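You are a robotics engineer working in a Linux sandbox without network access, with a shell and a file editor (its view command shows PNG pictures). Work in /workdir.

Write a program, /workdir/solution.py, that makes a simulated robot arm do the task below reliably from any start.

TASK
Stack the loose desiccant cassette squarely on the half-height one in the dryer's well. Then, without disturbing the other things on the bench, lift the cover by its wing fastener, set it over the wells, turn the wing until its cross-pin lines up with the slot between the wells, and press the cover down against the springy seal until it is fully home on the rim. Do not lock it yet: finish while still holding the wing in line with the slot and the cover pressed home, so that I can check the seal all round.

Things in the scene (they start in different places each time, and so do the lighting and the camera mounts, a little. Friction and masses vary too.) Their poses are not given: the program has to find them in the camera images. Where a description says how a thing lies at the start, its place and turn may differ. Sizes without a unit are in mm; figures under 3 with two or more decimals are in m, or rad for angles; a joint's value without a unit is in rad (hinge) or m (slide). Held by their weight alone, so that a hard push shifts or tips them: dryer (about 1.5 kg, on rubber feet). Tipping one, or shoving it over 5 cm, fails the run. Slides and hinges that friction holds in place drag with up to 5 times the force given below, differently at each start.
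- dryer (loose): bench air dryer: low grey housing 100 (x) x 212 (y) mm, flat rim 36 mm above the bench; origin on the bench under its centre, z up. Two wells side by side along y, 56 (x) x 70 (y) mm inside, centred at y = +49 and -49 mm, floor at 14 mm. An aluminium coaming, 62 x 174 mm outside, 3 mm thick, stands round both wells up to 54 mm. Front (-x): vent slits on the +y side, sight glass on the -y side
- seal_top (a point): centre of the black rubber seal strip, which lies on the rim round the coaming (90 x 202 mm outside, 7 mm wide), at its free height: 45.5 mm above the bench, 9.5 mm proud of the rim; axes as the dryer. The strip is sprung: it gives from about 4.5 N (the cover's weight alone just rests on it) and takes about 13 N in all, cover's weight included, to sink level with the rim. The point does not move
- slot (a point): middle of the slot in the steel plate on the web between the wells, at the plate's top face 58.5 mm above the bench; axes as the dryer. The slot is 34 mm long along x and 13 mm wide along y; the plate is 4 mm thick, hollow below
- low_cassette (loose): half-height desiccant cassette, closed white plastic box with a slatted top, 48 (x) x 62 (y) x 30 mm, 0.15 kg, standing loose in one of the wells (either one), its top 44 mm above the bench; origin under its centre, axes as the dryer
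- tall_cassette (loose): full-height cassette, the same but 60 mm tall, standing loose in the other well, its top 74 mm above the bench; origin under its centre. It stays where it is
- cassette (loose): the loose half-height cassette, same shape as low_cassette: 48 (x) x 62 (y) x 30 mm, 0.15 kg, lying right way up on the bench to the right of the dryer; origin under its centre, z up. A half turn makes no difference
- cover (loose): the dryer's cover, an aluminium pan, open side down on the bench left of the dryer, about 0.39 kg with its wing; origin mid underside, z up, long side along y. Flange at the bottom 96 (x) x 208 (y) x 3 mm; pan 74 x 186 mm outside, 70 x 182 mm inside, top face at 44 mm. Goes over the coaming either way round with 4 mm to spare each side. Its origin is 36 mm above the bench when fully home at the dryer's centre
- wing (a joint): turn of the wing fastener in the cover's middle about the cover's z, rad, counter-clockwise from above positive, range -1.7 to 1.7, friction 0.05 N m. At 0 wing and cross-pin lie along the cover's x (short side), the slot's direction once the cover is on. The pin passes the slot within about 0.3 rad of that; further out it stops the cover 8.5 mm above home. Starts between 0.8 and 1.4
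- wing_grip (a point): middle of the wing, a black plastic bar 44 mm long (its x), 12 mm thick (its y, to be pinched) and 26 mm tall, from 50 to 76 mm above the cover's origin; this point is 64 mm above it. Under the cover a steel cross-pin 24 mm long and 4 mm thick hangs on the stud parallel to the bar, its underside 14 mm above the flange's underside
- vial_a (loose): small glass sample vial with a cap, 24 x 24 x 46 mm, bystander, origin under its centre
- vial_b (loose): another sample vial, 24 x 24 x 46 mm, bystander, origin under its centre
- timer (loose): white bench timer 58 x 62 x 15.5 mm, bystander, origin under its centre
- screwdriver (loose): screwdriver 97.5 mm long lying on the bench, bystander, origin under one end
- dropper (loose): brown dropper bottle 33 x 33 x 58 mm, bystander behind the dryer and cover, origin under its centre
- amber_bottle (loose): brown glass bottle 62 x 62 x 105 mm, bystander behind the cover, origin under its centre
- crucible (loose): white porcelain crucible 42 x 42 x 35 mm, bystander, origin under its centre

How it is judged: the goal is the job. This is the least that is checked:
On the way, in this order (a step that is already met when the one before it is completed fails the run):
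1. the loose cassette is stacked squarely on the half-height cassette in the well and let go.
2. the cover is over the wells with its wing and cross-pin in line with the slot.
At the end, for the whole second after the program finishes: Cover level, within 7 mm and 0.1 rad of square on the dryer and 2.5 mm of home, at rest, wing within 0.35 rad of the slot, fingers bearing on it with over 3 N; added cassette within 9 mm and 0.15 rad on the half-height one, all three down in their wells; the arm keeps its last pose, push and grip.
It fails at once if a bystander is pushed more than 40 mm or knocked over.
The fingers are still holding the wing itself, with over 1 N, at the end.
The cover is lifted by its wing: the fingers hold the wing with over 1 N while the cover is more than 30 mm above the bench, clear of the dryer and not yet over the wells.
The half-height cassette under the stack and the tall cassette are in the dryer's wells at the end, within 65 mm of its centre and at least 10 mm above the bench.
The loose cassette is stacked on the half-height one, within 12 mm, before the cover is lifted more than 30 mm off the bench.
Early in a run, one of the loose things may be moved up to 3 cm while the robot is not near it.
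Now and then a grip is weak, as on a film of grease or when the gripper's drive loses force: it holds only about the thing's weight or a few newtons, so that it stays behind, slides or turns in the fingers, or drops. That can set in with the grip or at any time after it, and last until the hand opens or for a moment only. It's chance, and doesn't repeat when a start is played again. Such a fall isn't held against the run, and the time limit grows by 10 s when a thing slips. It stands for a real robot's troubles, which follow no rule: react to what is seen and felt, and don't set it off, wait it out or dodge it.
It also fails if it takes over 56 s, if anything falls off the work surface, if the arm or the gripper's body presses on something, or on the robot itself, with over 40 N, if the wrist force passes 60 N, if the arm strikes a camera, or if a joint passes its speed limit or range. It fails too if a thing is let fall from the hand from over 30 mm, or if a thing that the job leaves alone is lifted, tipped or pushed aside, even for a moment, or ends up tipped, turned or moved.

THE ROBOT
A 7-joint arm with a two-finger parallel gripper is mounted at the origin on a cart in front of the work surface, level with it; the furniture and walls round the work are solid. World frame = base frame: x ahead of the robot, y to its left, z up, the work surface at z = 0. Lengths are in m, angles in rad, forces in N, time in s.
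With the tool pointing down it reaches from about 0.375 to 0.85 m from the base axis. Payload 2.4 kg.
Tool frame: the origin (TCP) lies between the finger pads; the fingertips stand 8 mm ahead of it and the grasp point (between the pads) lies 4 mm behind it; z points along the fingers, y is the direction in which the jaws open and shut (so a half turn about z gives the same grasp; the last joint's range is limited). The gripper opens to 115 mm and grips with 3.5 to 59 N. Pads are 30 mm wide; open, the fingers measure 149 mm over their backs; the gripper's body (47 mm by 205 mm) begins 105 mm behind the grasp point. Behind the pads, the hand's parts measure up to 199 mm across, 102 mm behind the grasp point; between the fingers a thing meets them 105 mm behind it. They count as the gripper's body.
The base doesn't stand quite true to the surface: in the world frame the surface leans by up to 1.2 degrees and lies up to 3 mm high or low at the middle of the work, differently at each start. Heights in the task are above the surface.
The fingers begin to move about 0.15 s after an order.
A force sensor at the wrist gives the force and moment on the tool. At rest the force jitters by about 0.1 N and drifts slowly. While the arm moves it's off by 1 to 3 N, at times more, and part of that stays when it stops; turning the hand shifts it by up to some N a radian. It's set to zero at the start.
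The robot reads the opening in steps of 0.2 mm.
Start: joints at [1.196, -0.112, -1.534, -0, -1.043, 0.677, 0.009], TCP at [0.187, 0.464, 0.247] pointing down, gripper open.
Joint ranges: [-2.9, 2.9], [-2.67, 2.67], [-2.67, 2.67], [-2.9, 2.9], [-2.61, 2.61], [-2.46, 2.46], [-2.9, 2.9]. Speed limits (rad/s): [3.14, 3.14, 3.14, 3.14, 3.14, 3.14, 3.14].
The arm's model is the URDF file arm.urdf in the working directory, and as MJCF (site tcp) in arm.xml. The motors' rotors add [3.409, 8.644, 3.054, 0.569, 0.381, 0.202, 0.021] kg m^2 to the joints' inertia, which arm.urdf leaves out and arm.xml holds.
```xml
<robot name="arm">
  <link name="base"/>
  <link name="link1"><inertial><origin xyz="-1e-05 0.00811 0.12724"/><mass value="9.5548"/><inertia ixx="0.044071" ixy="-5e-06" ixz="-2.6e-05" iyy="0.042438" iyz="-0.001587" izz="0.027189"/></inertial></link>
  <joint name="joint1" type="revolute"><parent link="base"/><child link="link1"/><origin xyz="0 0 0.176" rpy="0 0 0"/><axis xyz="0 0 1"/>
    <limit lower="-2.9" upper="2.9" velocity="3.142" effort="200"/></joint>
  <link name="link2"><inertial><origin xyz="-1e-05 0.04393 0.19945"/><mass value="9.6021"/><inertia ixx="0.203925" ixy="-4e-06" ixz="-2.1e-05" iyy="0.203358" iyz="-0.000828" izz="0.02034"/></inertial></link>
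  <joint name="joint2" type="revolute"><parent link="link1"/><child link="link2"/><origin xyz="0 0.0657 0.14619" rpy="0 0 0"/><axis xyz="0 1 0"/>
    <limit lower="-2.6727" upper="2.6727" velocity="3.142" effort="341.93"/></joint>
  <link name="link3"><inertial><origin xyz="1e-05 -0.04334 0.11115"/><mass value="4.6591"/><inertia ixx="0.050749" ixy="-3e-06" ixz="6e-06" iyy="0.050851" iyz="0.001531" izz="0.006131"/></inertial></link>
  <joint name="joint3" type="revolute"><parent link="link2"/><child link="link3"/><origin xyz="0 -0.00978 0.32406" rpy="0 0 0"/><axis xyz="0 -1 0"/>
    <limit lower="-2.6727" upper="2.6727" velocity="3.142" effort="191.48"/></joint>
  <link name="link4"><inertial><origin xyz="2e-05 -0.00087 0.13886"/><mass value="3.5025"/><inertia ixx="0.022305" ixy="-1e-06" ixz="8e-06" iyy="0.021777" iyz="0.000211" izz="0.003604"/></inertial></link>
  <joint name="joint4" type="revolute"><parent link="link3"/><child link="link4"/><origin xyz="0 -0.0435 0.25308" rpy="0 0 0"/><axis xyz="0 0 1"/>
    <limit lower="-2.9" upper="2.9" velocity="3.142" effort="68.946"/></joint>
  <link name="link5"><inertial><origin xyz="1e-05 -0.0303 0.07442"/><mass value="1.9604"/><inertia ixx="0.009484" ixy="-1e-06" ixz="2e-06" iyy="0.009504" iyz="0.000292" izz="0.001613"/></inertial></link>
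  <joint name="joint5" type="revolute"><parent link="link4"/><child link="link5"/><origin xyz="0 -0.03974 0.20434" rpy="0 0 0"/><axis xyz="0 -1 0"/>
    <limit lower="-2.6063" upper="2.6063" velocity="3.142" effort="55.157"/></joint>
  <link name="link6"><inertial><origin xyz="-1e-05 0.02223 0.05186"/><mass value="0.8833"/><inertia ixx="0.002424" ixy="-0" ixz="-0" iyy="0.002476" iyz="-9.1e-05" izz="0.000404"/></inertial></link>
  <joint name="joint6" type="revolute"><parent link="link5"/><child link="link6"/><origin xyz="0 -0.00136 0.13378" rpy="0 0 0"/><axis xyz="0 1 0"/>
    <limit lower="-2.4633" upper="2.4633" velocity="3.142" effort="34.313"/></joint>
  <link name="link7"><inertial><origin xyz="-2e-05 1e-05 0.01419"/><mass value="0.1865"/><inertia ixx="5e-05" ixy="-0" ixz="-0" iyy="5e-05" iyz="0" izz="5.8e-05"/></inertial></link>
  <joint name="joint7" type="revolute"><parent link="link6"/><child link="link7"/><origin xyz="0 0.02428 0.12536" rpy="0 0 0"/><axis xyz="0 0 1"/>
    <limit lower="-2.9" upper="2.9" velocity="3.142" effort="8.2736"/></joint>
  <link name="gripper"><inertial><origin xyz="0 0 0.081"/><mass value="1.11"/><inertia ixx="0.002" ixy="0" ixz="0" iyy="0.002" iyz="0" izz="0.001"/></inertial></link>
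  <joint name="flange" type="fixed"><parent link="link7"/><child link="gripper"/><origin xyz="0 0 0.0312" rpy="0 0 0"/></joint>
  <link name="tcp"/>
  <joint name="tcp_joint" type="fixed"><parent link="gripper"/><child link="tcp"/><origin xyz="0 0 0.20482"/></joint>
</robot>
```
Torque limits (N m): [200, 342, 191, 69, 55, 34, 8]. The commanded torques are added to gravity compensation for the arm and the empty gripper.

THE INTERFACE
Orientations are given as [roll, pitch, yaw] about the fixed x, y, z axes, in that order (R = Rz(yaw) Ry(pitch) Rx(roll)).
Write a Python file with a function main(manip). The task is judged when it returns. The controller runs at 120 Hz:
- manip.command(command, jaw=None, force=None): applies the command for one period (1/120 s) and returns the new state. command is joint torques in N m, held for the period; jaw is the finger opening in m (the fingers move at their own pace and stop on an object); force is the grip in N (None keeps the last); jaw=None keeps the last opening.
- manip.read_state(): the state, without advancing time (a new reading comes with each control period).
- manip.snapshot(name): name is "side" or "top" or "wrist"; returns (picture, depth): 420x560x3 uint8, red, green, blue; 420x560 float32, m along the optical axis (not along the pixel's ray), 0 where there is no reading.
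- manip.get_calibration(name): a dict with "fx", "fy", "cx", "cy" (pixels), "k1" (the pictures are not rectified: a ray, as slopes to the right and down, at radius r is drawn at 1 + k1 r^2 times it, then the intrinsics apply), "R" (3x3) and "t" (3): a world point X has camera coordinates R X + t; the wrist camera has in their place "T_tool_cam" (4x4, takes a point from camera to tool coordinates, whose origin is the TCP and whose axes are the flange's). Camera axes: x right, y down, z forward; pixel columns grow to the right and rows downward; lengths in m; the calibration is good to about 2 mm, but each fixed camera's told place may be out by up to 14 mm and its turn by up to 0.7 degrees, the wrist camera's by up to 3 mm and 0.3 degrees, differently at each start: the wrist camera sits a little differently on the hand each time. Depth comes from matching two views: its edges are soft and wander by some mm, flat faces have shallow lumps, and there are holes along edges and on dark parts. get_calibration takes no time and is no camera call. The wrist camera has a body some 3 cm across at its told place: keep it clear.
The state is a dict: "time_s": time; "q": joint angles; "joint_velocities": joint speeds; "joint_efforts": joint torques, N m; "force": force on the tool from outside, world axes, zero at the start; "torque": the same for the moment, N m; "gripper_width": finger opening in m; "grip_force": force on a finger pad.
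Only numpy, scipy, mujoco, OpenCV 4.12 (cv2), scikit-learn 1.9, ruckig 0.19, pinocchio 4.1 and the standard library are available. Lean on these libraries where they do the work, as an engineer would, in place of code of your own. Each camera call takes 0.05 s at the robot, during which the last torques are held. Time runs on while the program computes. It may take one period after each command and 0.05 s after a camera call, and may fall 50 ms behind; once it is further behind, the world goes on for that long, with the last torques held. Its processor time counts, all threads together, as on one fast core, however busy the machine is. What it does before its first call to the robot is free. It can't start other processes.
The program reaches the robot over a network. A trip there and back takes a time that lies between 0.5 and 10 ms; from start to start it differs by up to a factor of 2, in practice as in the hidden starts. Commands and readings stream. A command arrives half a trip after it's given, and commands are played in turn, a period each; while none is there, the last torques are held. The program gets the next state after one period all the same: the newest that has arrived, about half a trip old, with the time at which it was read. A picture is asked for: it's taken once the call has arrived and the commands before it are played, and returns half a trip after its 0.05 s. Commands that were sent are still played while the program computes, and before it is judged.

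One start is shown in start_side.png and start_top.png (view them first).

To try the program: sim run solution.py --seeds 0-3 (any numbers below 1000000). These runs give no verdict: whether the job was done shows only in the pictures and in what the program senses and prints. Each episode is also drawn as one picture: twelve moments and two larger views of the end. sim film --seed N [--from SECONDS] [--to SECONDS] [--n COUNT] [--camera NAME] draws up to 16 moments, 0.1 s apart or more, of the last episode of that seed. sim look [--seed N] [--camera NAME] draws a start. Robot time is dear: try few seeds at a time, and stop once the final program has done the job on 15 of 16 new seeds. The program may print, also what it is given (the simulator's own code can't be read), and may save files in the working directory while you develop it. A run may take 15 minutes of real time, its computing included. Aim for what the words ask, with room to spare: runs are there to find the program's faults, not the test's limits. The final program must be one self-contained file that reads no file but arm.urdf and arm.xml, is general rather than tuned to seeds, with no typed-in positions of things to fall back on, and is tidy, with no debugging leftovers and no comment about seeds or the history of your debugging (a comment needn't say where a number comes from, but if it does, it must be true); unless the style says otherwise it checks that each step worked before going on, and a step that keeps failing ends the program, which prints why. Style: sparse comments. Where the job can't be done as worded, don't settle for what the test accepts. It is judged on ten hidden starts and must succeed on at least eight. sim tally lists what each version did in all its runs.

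View /workdir/start_side.png

View /workdir/start_top.png

```bash
cd /workdir; ls -la; cat arm.xml; sim --help; nproc; python -V
```

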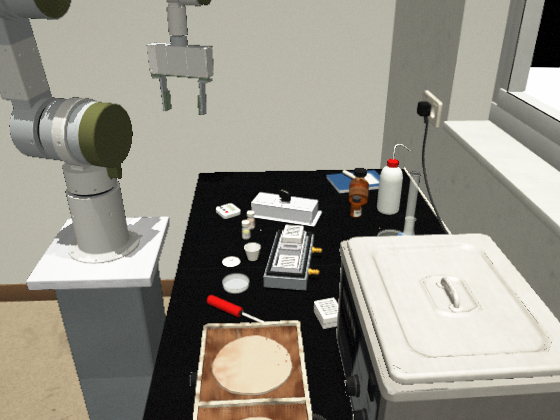

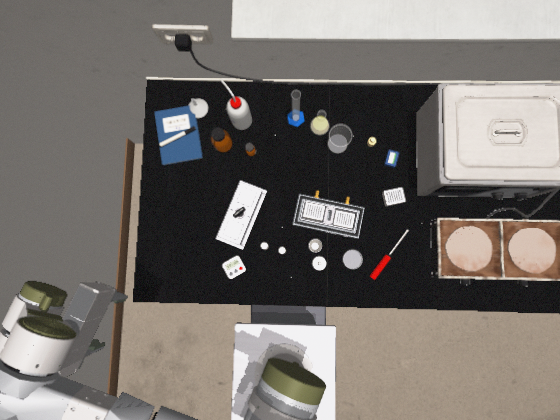

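```text
total 756
drwxr-xr-x  3 agent agent   4096 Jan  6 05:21 .
drwxr-xr-x 23 root  root    4096 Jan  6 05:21 ..
-rw-r--r--  1 agent agent   3492 Jan  1  1970 arm.urdf
-rw-r--r--  1 agent agent   2429 Jan  1  1970 arm.xml
drwxr-xr-x  2 agent agent   4096 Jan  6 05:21 pics
-rw-r--r--  1 agent agent 371588 Jan  1  1970 start_side.png
-rw-r--r--  1 agent agent 378231 Jan  1  1970 start_top.png
<mujoco model="arm">
  <compiler angle="radian" eulerseq="XYZ"/>
  <worldbody>
    <body name="link1" pos="0 0 0.176" euler="0 0 0">
      <joint name="joint1" axis="0 0 1" range="-2.9 2.9" armature="3.41"/>
      <inertial pos="-1e-05 0.00811 0.12724" mass="9.5548" fullinertia="0.044071 0.042438 0.027189 -5e-06 -2.6e-05 -0.001587"/>
      <body name="link2" pos="0 0.0657 0.14619" euler="0 0 0">
        <joint name="joint2" axis="0 1 0" range="-2.6727 2.6727" armature="8.64"/>
        <inertial pos="-1e-05 0.04393 0.19945" mass="9.6021" fullinertia="0.203925 0.203358 0.02034 -4e-06 -2.1e-05 -0.000828"/>
        <body name="link3" pos="0 -0.00978 0.32406" euler="0 0 0">
          <joint name="joint3" axis="0 -1 0" range="-2.6727 2.6727" armature="3.05"/>
          <inertial pos="1e-05 -0.04334 0.11115" mass="4.6591" fullinertia="0.050749 0.050851 0.006131 -3e-06 6e-06 0.001531"/>
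          <body name="link4" pos="0 -0.0435 0.25308" euler="0 0 0">
            <joint name="joint4" axis="0 0 1" range="-2.9 2.9" armature="0.569"/>
            <inertial pos="2e-05 -0.00087 0.13886" mass="3.5025" fullinertia="0.022305 0.021777 0.003604 -1e-06 8e-06 0.000211"/>
            <body name="link5" pos="0 -0.03974 0.20434" euler="0 0 0">
              <joint name="joint5" axis="0 -1 0" range="-2.6063 2.6063" armature="0.381"/>
              <inertial pos="1e-05 -0.0303 0.07442" mass="1.9604" fullinertia="0.009484 0.009504 0.001613 -1e-06 2e-06 0.000292"/>
              <body name="link6" pos="0 -0.00136 0.13378" euler="0 0 0">
                <joint name="joint6" axis="0 1 0" range="-2.4633 2.4633" armature="0.202"/>
                <inertial pos="-1e-05 0.02223 0.05186" mass="0.8833" fullinertia="0.002424 0.002476 0.000404 -0 -0 -9.1e-05"/>
                <body name="link7" pos="0 0.02428 0.12536" euler="0 0 0">
                  <joint name="joint7" axis="0 0 1" range="-2.9 2.9" armature="0.0206"/>
                  <inertial pos="-2e-05 1e-05 0.01419" mass="0.1865" fullinertia="5e-05 5e-05 5.8e-05 -0 -0 0"/>
                  <body name="gripper" pos="0 0 0.0312" euler="0 0 0">
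                    <inertial pos="0 0 0.081" mass="1.11" diaginertia="0.002 0.002 0.001"/>
                    <site name="tcp" pos="0 0 0.20482"/>
                  </body>
                </body>
              </body>
            </body>
          </body>
        </body>
      </body>
    </body>
  </worldbody>
</mujoco>usage: sim [-h] {run,look,film,tally} ...

positional arguments:
  {run,look,film,tally}

options:
  -h, --help            show this help message and exit
4
Python 3.13.15
```

```bash
cd /workdir; sim run --help; sim look --help; sim film --help; for s in 1 2 3 4 5 6; do sim look --seed $s --camera top; done; ls pics
```

```text
usage: sim run [-h] [--seeds SEEDS] [--film] program

positional arguments:
  program

options:
  -h, --help     show this help message and exit
  --seeds SEEDS
  --film
usage: sim look [-h] [--seed SEED] [--camera CAMERA]

options:
  -h, --help       show this help message and exit
  --seed SEED
  --camera CAMERA
usage: sim film [-h] [--seed SEED] [--from START] [--to STOP] [--n N]
                [--camera CAMERA]

options:
  -h, --help       show this help message and exit
  --seed SEED
  --from START
  --to STOP
  --n N
  --camera CAMERA
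picture: /workdir/pics/look_1.png
picture: /workdir/pics/look_2.png
picture: /workdir/pics/look_3.png
picture: /workdir/pics/look_4.png
picture: /workdir/pics/look_5.png
picture: /workdir/pics/look_6.png
look_1.png
look_2.png
look_3.png
look_4.png
look_5.png
look_6.png
```

```bash
cd /workdir; python -c "
import cv2,numpy as np
im=[cv2.imread(f'pics/look_{i}.png') for i in range(1,7)]
print(im[0].shape)
cv2.imwrite('pics/m.png',np.vstack([np.hstack(im[:3]),np.hstack(im[3:])]))"
```

View /workdir/pics/m.png

```text
(420, 560, 3)
```

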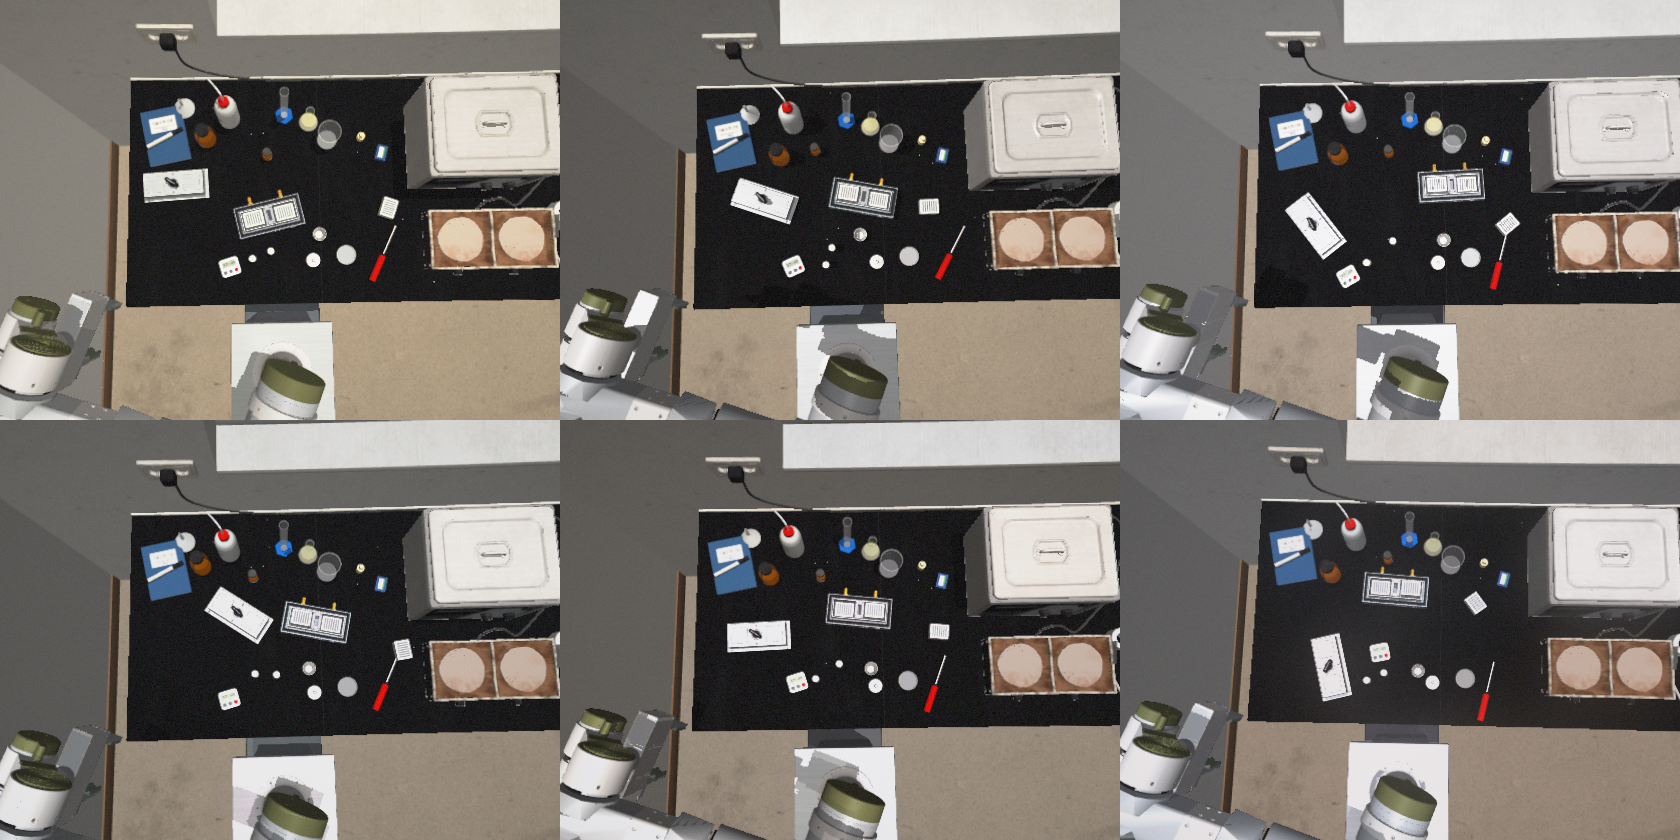

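```bash
cd /workdir; mkdir -p data; cat > grab.py <<'E'
import pickle,os,numpy as np
def main(manip):
    d={'st':manip.read_state()}
    for n in ('top','side','wrist'):
        d[n]=manip.snapshot(n); d[n+'_cal']=manip.get_calibration(n)
    k=len([f for f in os.listdir('data') if f.startswith('g')])
    import time
    pickle.dump(d,open(f'data/g{time.time_ns()}.pkl','wb'))
    print(d['st'],d['top_cal'],d['wrist_cal'],d['side_cal'])
E
sim run grab.py --seeds 0-3; ls data
```

```text
seed 0: ran (1.45 s)
  peaks (forces smoothed over 0.04 s; joint_speed as a share of its limit): {'wrist_N': 1.71, 'joint_speed': 0.02}
  printed:
    {'time_s': 0.0, 'q': array([ 1.19578266, -0.10616094, -1.54564526,  0.00157535, -1.04535783,
            0.67691346,  0.00881308]), 'joint_velocities': array([-1.00514909e-03, -4.16834194e-04, -8.28264539e-04, -3.25509011e-05,
            4.71129382e-04,  1.54007710e-03,  1.53856971e-04]), 'joint_efforts': array([ -0.09576697, -33.21658593,  40.49739525,  -1.76401364,
             2.45141124,   0.10630106,   0.04552943]), 'force': array([0., 0., 0.]), 'torque': array([-0.00361739, -0.00233986, -0.00544113]), 'grip_force': 0.0, 'gripper_width': 0.11523599999999999} {'fx': 423.7584799108538, 'fy': 423.7584799108538, 'cx': 285.3680057986726, 'cy': 214.37598043519148, 'k1': 0.03555776256484994, 'R': array([[-0.00305179, -0.99994826, -0.00970383],
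           [-0.99114798,  0.00431262, -0.13269168],
           [ 0.13272666,  0.00921298, -0.99110986]]), 't': array([0.00662129, 0.52299759, 1.31921056])} {'fx': 393.137022765191, 'fy': 393.137022765191, 'cx': 273.6960240867694, 'cy': 212.03583839440438, 'k1': -0.10537795660025205, 'T_tool_cam': array([[-1.01347232e-03,  9.70398992e-01,  2.41505217e-01,
            -7.41550383e-02],
           [-9.99999413e-01, -8.91129156e-04, -6.15808208e-04,
             2.04693181e-02],
           [-3.82367323e-04, -2.41505700e-01,  9.70399325e-01,
            -1.84781920e-01],
           [ 0.00000000e+00,  0.00000000e+00,  0.00000000e+00,
             1.00000000e+00]])} {'fx': 502.83158067917594, 'fy': 502.83158067917594, 'cx': 291.7416828881492, 'cy': 217.2927181790864, 'k1': -0.03654848060136617, 'R': array([[ 0.99510331, -0.09474548, -0.02815494],
           [-0.06814465, -0.45131256, -0.88976023],
           [ 0.07159408,  0.88732196, -0.45555902]]), 't': array([-0.48993159,  0.08833237,  1.32235802])}
seed 1: ran (1.45 s)
  peaks (forces smoothed over 0.04 s; joint_speed as a share of its limit): {'wrist_N': 1.75, 'joint_speed': 0.02}
  printed:
    {'time_s': 0.0, 'q': array([ 1.19593611, -0.10631546, -1.54564258,  0.00162685, -1.04545099,
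            0.67702736,  0.00879685]), 'joint_velocities': array([-8.59703430e-04, -4.59329297e-05,  1.07770026e-03,  8.31302833e-04,
            5.96277618e-04,  7.82040644e-04,  4.37662138e-04]), 'joint_efforts': array([ -0.62981726, -32.18352232,  40.4973261 ,  -1.77406214,
             2.60280196,   0.06928966,   0.04470031]), 'force': array([0., 0., 0.]), 'torque': array([ 0.00536936, -0.01228484,  0.0036346 ]), 'grip_force': 0.0, 'gripper_width': 0.11523599999999999} {'fx': 423.7584799108538, 'fy': 423.7584799108538, 'cx': 285.3680057986726, 'cy': 214.37598043519148, 'k1': 0.03555776256484994, 'R': array([[-1.89165001e-02, -9.99820806e-01,  7.22085167e-04],
           [-9.95497057e-01,  1.87675899e-02, -9.29160235e-02],
           [ 9.28858217e-02, -2.47647962e-03, -9.95673687e-01]]), 't': array([0.00709657, 0.48056989, 1.32686396])} {'fx': 393.137022765191, 'fy': 393.137022765191, 'cx': 273.6960240867694, 'cy': 212.03583839440438, 'k1': -0.10537795660025205, 'T_tool_cam': array([[-1.01347232e-03,  9.70398992e-01,  2.41505217e-01,
            -7.41550483e-02],
           [-9.99999413e-01, -8.91129156e-04, -6.15808208e-04,
             2.04694148e-02],
           [-3.82367323e-04, -2.41505700e-01,  9.70399325e-01,
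            -1.84781906e-01],
           [ 0.00000000e+00,  0.00000000e+00,  0.00000000e+00,
             1.00000000e+00]])} {'fx': 502.83158067917594, 'fy': 502.83158067917594, 'cx': 291.7416828881492, 'cy': 217.2927181790864, 'k1': -0.03654848060136617, 'R': array([[ 0.99634182, -0.08021136, -0.02948062],
           [-0.06557326, -0.49636262, -0.8656352 ],
           [ 0.0548007 ,  0.86440169, -0.49980656]]), 't': array([-0.49942434,  0.05809119,  1.33763591])}
seed 2: ran (1.45 s)
  peaks (forces smoothed over 0.04 s; joint_speed as a share of its limit): {'wrist_N': 1.8, 'joint_speed': 0.02}
  printed:
    {'time_s': 0.0, 'q': array([ 1.19576804, -0.10611574, -1.54565374,  0.00155963, -1.04534337,
            0.67692161,  0.00880222]), 'joint_velocities': array([ 0.00061592,  0.00035263,  0.00059696, -0.00076031,  0.00047279,
            0.000269  ,  0.00012968]), 'joint_efforts': array([ 3.20461789e-02, -3.34374523e+01,  4.04499425e+01, -1.74753555e+00,
            2.44095774e+00,  1.22503258e-01, -7.90404672e-03]), 'force': array([0., 0., 0.]), 'torque': array([ 0.00135225,  0.0070548 , -0.00384231]), 'grip_force': 0.0, 'gripper_width': 0.11523599999999999} {'fx': 423.7584799108538, 'fy': 423.7584799108538, 'cx': 285.3680057986726, 'cy': 214.37598043519148, 'k1': 0.03555776256484994, 'R': array([[-0.03042154, -0.9992781 , -0.02275543],
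           [-0.99013509,  0.0332428 , -0.13611547],
           [ 0.13677366,  0.01839011, -0.99043161]]), 't': array([0.01072537, 0.50943774, 1.34295854])} {'fx': 393.137022765191, 'fy': 393.137022765191, 'cx': 273.6960240867694, 'cy': 212.03583839440438, 'k1': -0.10537795660025205, 'T_tool_cam': array([[-1.01347232e-03,  9.70398992e-01,  2.41505217e-01,
            -7.41546311e-02],
           [-9.99999413e-01, -8.91129156e-04, -6.15808208e-04,
             2.04657405e-02],
           [-3.82367323e-04, -2.41505700e-01,  9.70399325e-01,
            -1.84783692e-01],
           [ 0.00000000e+00,  0.00000000e+00,  0.00000000e+00,
             1.00000000e+00]])} {'fx': 502.83158067917594, 'fy': 502.83158067917594, 'cx': 291.7416828881492, 'cy': 217.2927181790864, 'k1': -0.03654848060136617, 'R': array([[ 0.99622683, -0.08634654, -0.00873913],
           [-0.0464549 , -0.44548518, -0.89408327],
           [ 0.07330784,  0.89111572, -0.44781551]]), 't': array([-0.51548876,  0.10378523,  1.32380856])}
seed 3: ran (1.45 s)
  peaks (forces smoothed over 0.04 s; joint_speed as a share of its limit): {'wrist_N': 1.75, 'joint_speed': 0.02}
  printed:
    {'time_s': 0.0, 'q': array([ 1.19560263e+00, -1.06130910e-01, -1.54565799e+00,  1.45027231e-03,
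           -1.04533062e+00,  6.76918264e-01,  8.80425768e-03]), 'joint_velocities': array([ 9.45309848e-05,  5.49823280e-04, -1.98842712e-04, -5.27950936e-04,
           -8.46620064e-06, -5.83853326e-04, -5.61752862e-07]), 'joint_efforts': array([  0.66899167, -33.33038982,  40.46456554,  -1.66709271,
             2.44829179,   0.14610218,   0.05515849]), 'force': array([0., 0., 0.]), 'torque': array([-0.00357354, -0.00496787, -0.00759673]), 'grip_force': 0.0, 'gripper_width': 0.11523599999999999} {'fx': 423.7584799108538, 'fy': 423.7584799108538, 'cx': 285.3680057986726, 'cy': 214.37598043519148, 'k1': 0.03555776256484994, 'R': array([[-0.01207147, -0.99991155, -0.00558361],
           [-0.99060172,  0.01271955, -0.13618536],
           [ 0.13624434,  0.00388717, -0.99066764]]), 't': array([-0.00789368,  0.49906448,  1.33289627])} {'fx': 393.137022765191, 'fy': 393.137022765191, 'cx': 273.6960240867694, 'cy': 212.03583839440438, 'k1': -0.10537795660025205, 'T_tool_cam': array([[-1.01347232e-03,  9.70398992e-01,  2.41505217e-01,
            -7.41549236e-02],
           [-9.99999413e-01, -8.91129156e-04, -6.15808208e-04,
             2.04680423e-02],
           [-3.82367323e-04, -2.41505700e-01,  9.70399325e-01,
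            -1.84781671e-01],
           [ 0.00000000e+00,  0.00000000e+00,  0.00000000e+00,
             1.00000000e+00]])} {'fx': 502.83158067917594, 'fy': 502.83158067917594, 'cx': 291.7416828881492, 'cy': 217.2927181790864, 'k1': -0.03654848060136617, 'R': array([[ 9.95224023e-01, -8.56542543e-02,  4.68240646e-02],
           [-6.53490297e-05, -4.80254047e-01, -8.77129435e-01],
           [ 9.76173142e-02,  8.72937225e-01, -4.77965962e-01]]), 't': array([-0.51494353,  0.03832679,  1.31227345])}
4 run
g1799212964565660438.pkl
g1799212964645906746.pkl
g1799212964766018051.pkl
g1799212965288657145.pkl
```

```bash
cd /workdir; cat > hm.py <<'E'
import pickle,glob,numpy as np,cv2
def cloud(dep,cal,R,p):
    v,u=np.mgrid[:420,:560]
    xd=(u-cal['cx'])/cal['fx']; yd=(v-cal['cy'])/cal['fy']
    x,y=xd.copy(),yd.copy()
    for _ in range(8):
        s=1+cal['k1']*(x*x+y*y); x,y=xd/s,yd/s
    return np.stack([x*dep,y*dep,dep],-1)@R.T+p
if __name__=='__main__':
  out=[]
  for f in sorted(glob.glob('data/g*.pkl'))[:2]:
    d=pickle.load(open(f,'rb')); c=d['top_cal']
    im,dep=d['top']; P=cloud(dep,c,c['R'].T,-c['R'].T@c['t'])
    print(-c['R'].T@c['t'], -d['side_cal']['R'].T@d['side_cal']['t'])
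    h=cv2.applyColorMap(np.clip((P[...,2]+.02)/.14*255,0,255).astype('u1'),cv2.COLORMAP_TURBO); h[dep==0]=0
    out.append(np.hstack([cv2.resize(a[60:320,120:480],None,fx=2.5,fy=2.5,interpolation=0) for a in (im[...,::-1],h)]))
    for uv in [(430,100),(430,190),(440,220),(440,275),(540,130),(236,104),(296,95),(220,135),(340,135),(280,80),(300,20)]: print(uv,P[uv[1],uv[0]].round(3))
  cv2.imwrite('pics/m.png',np.vstack(out))
E
python hm.py
```

View /workdir/pics/m.png

```text
[ 0.31267927 -0.01942206  1.3883784 ] [ 0.38438607 -1.17123285  0.68495134]
(430, 100) [ 0.79  -0.426  0.242]
(430, 190) [ 0.567 -0.473  0.062]
(440, 220) [ 0.469 -0.491  0.083]
(440, 275) [ 0.3   -0.508  0.004]
(540, 130) [ 0.693 -0.714  0.253]
(236, 104) [0.825 0.132 0.149]
(296, 95) [ 0.91  -0.055  0.014]
(220, 135) [0.776 0.203 0.007]
(340, 135) [ 0.756 -0.196  0.049]
(280, 80) [ 0.96  -0.001  0.024]
(300, 20) [ 1.004 -0.062  0.294]
[ 0.3210571  -0.03091466  1.39969501] [ 0.42131952 -1.17794251  0.68110972]
(430, 100) [ 0.791 -0.426  0.246]
(430, 190) [ 0.578 -0.484  0.01 ]
(440, 220) [ 0.47  -0.486  0.076]
(440, 275) [ 0.3   -0.498  0.   ]
(540, 130) [ 0.692 -0.719  0.242]
(236, 104) [0.884 0.147 0.051]
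(296, 95) [ 0.927 -0.054  0.005]
(220, 135) [0.793 0.209 0.01 ]
(340, 135) [ 0.76  -0.192  0.064]
(280, 80) [ 0.972 -0.001  0.029]
(300, 20) [ 1.021 -0.068  0.29 ]
```

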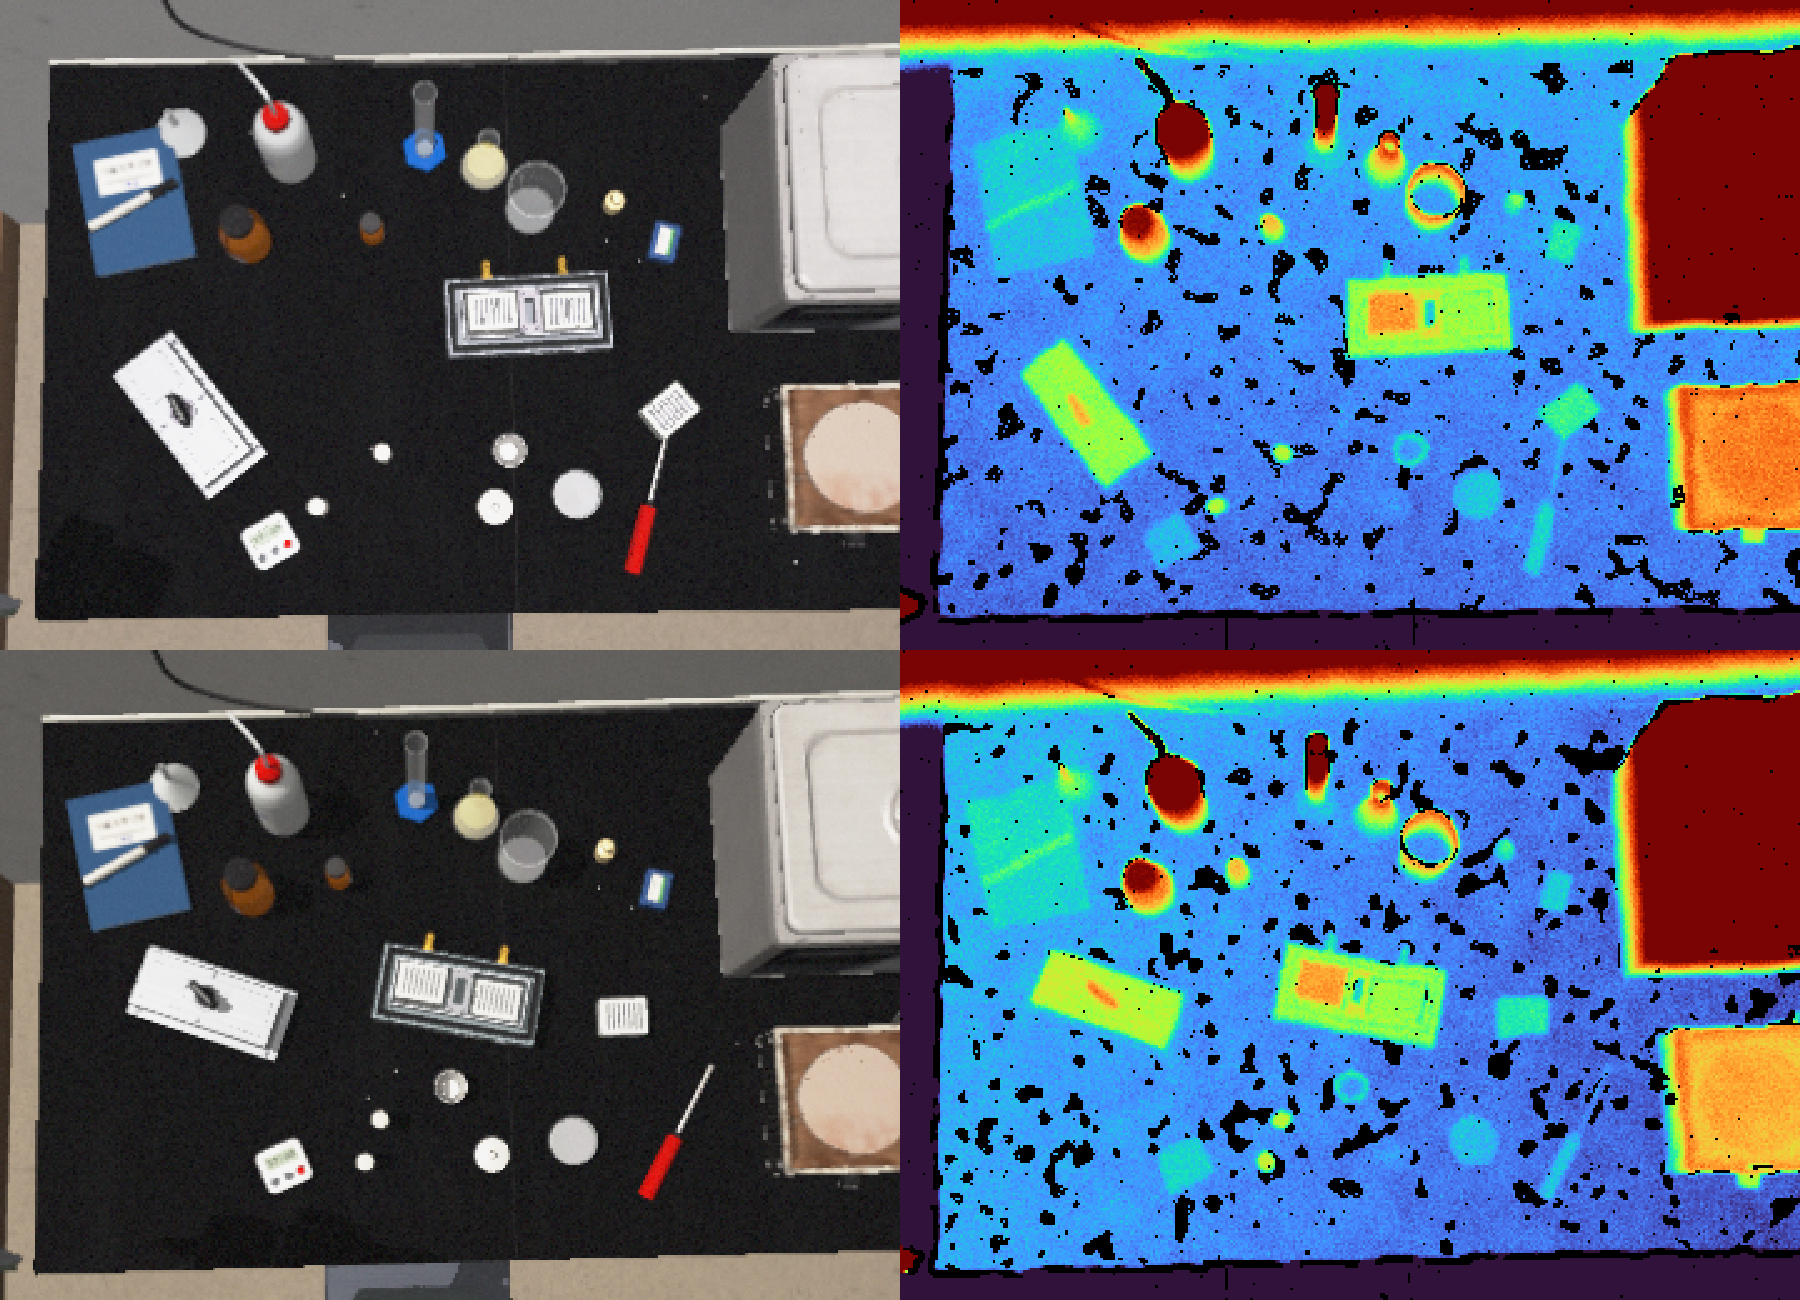

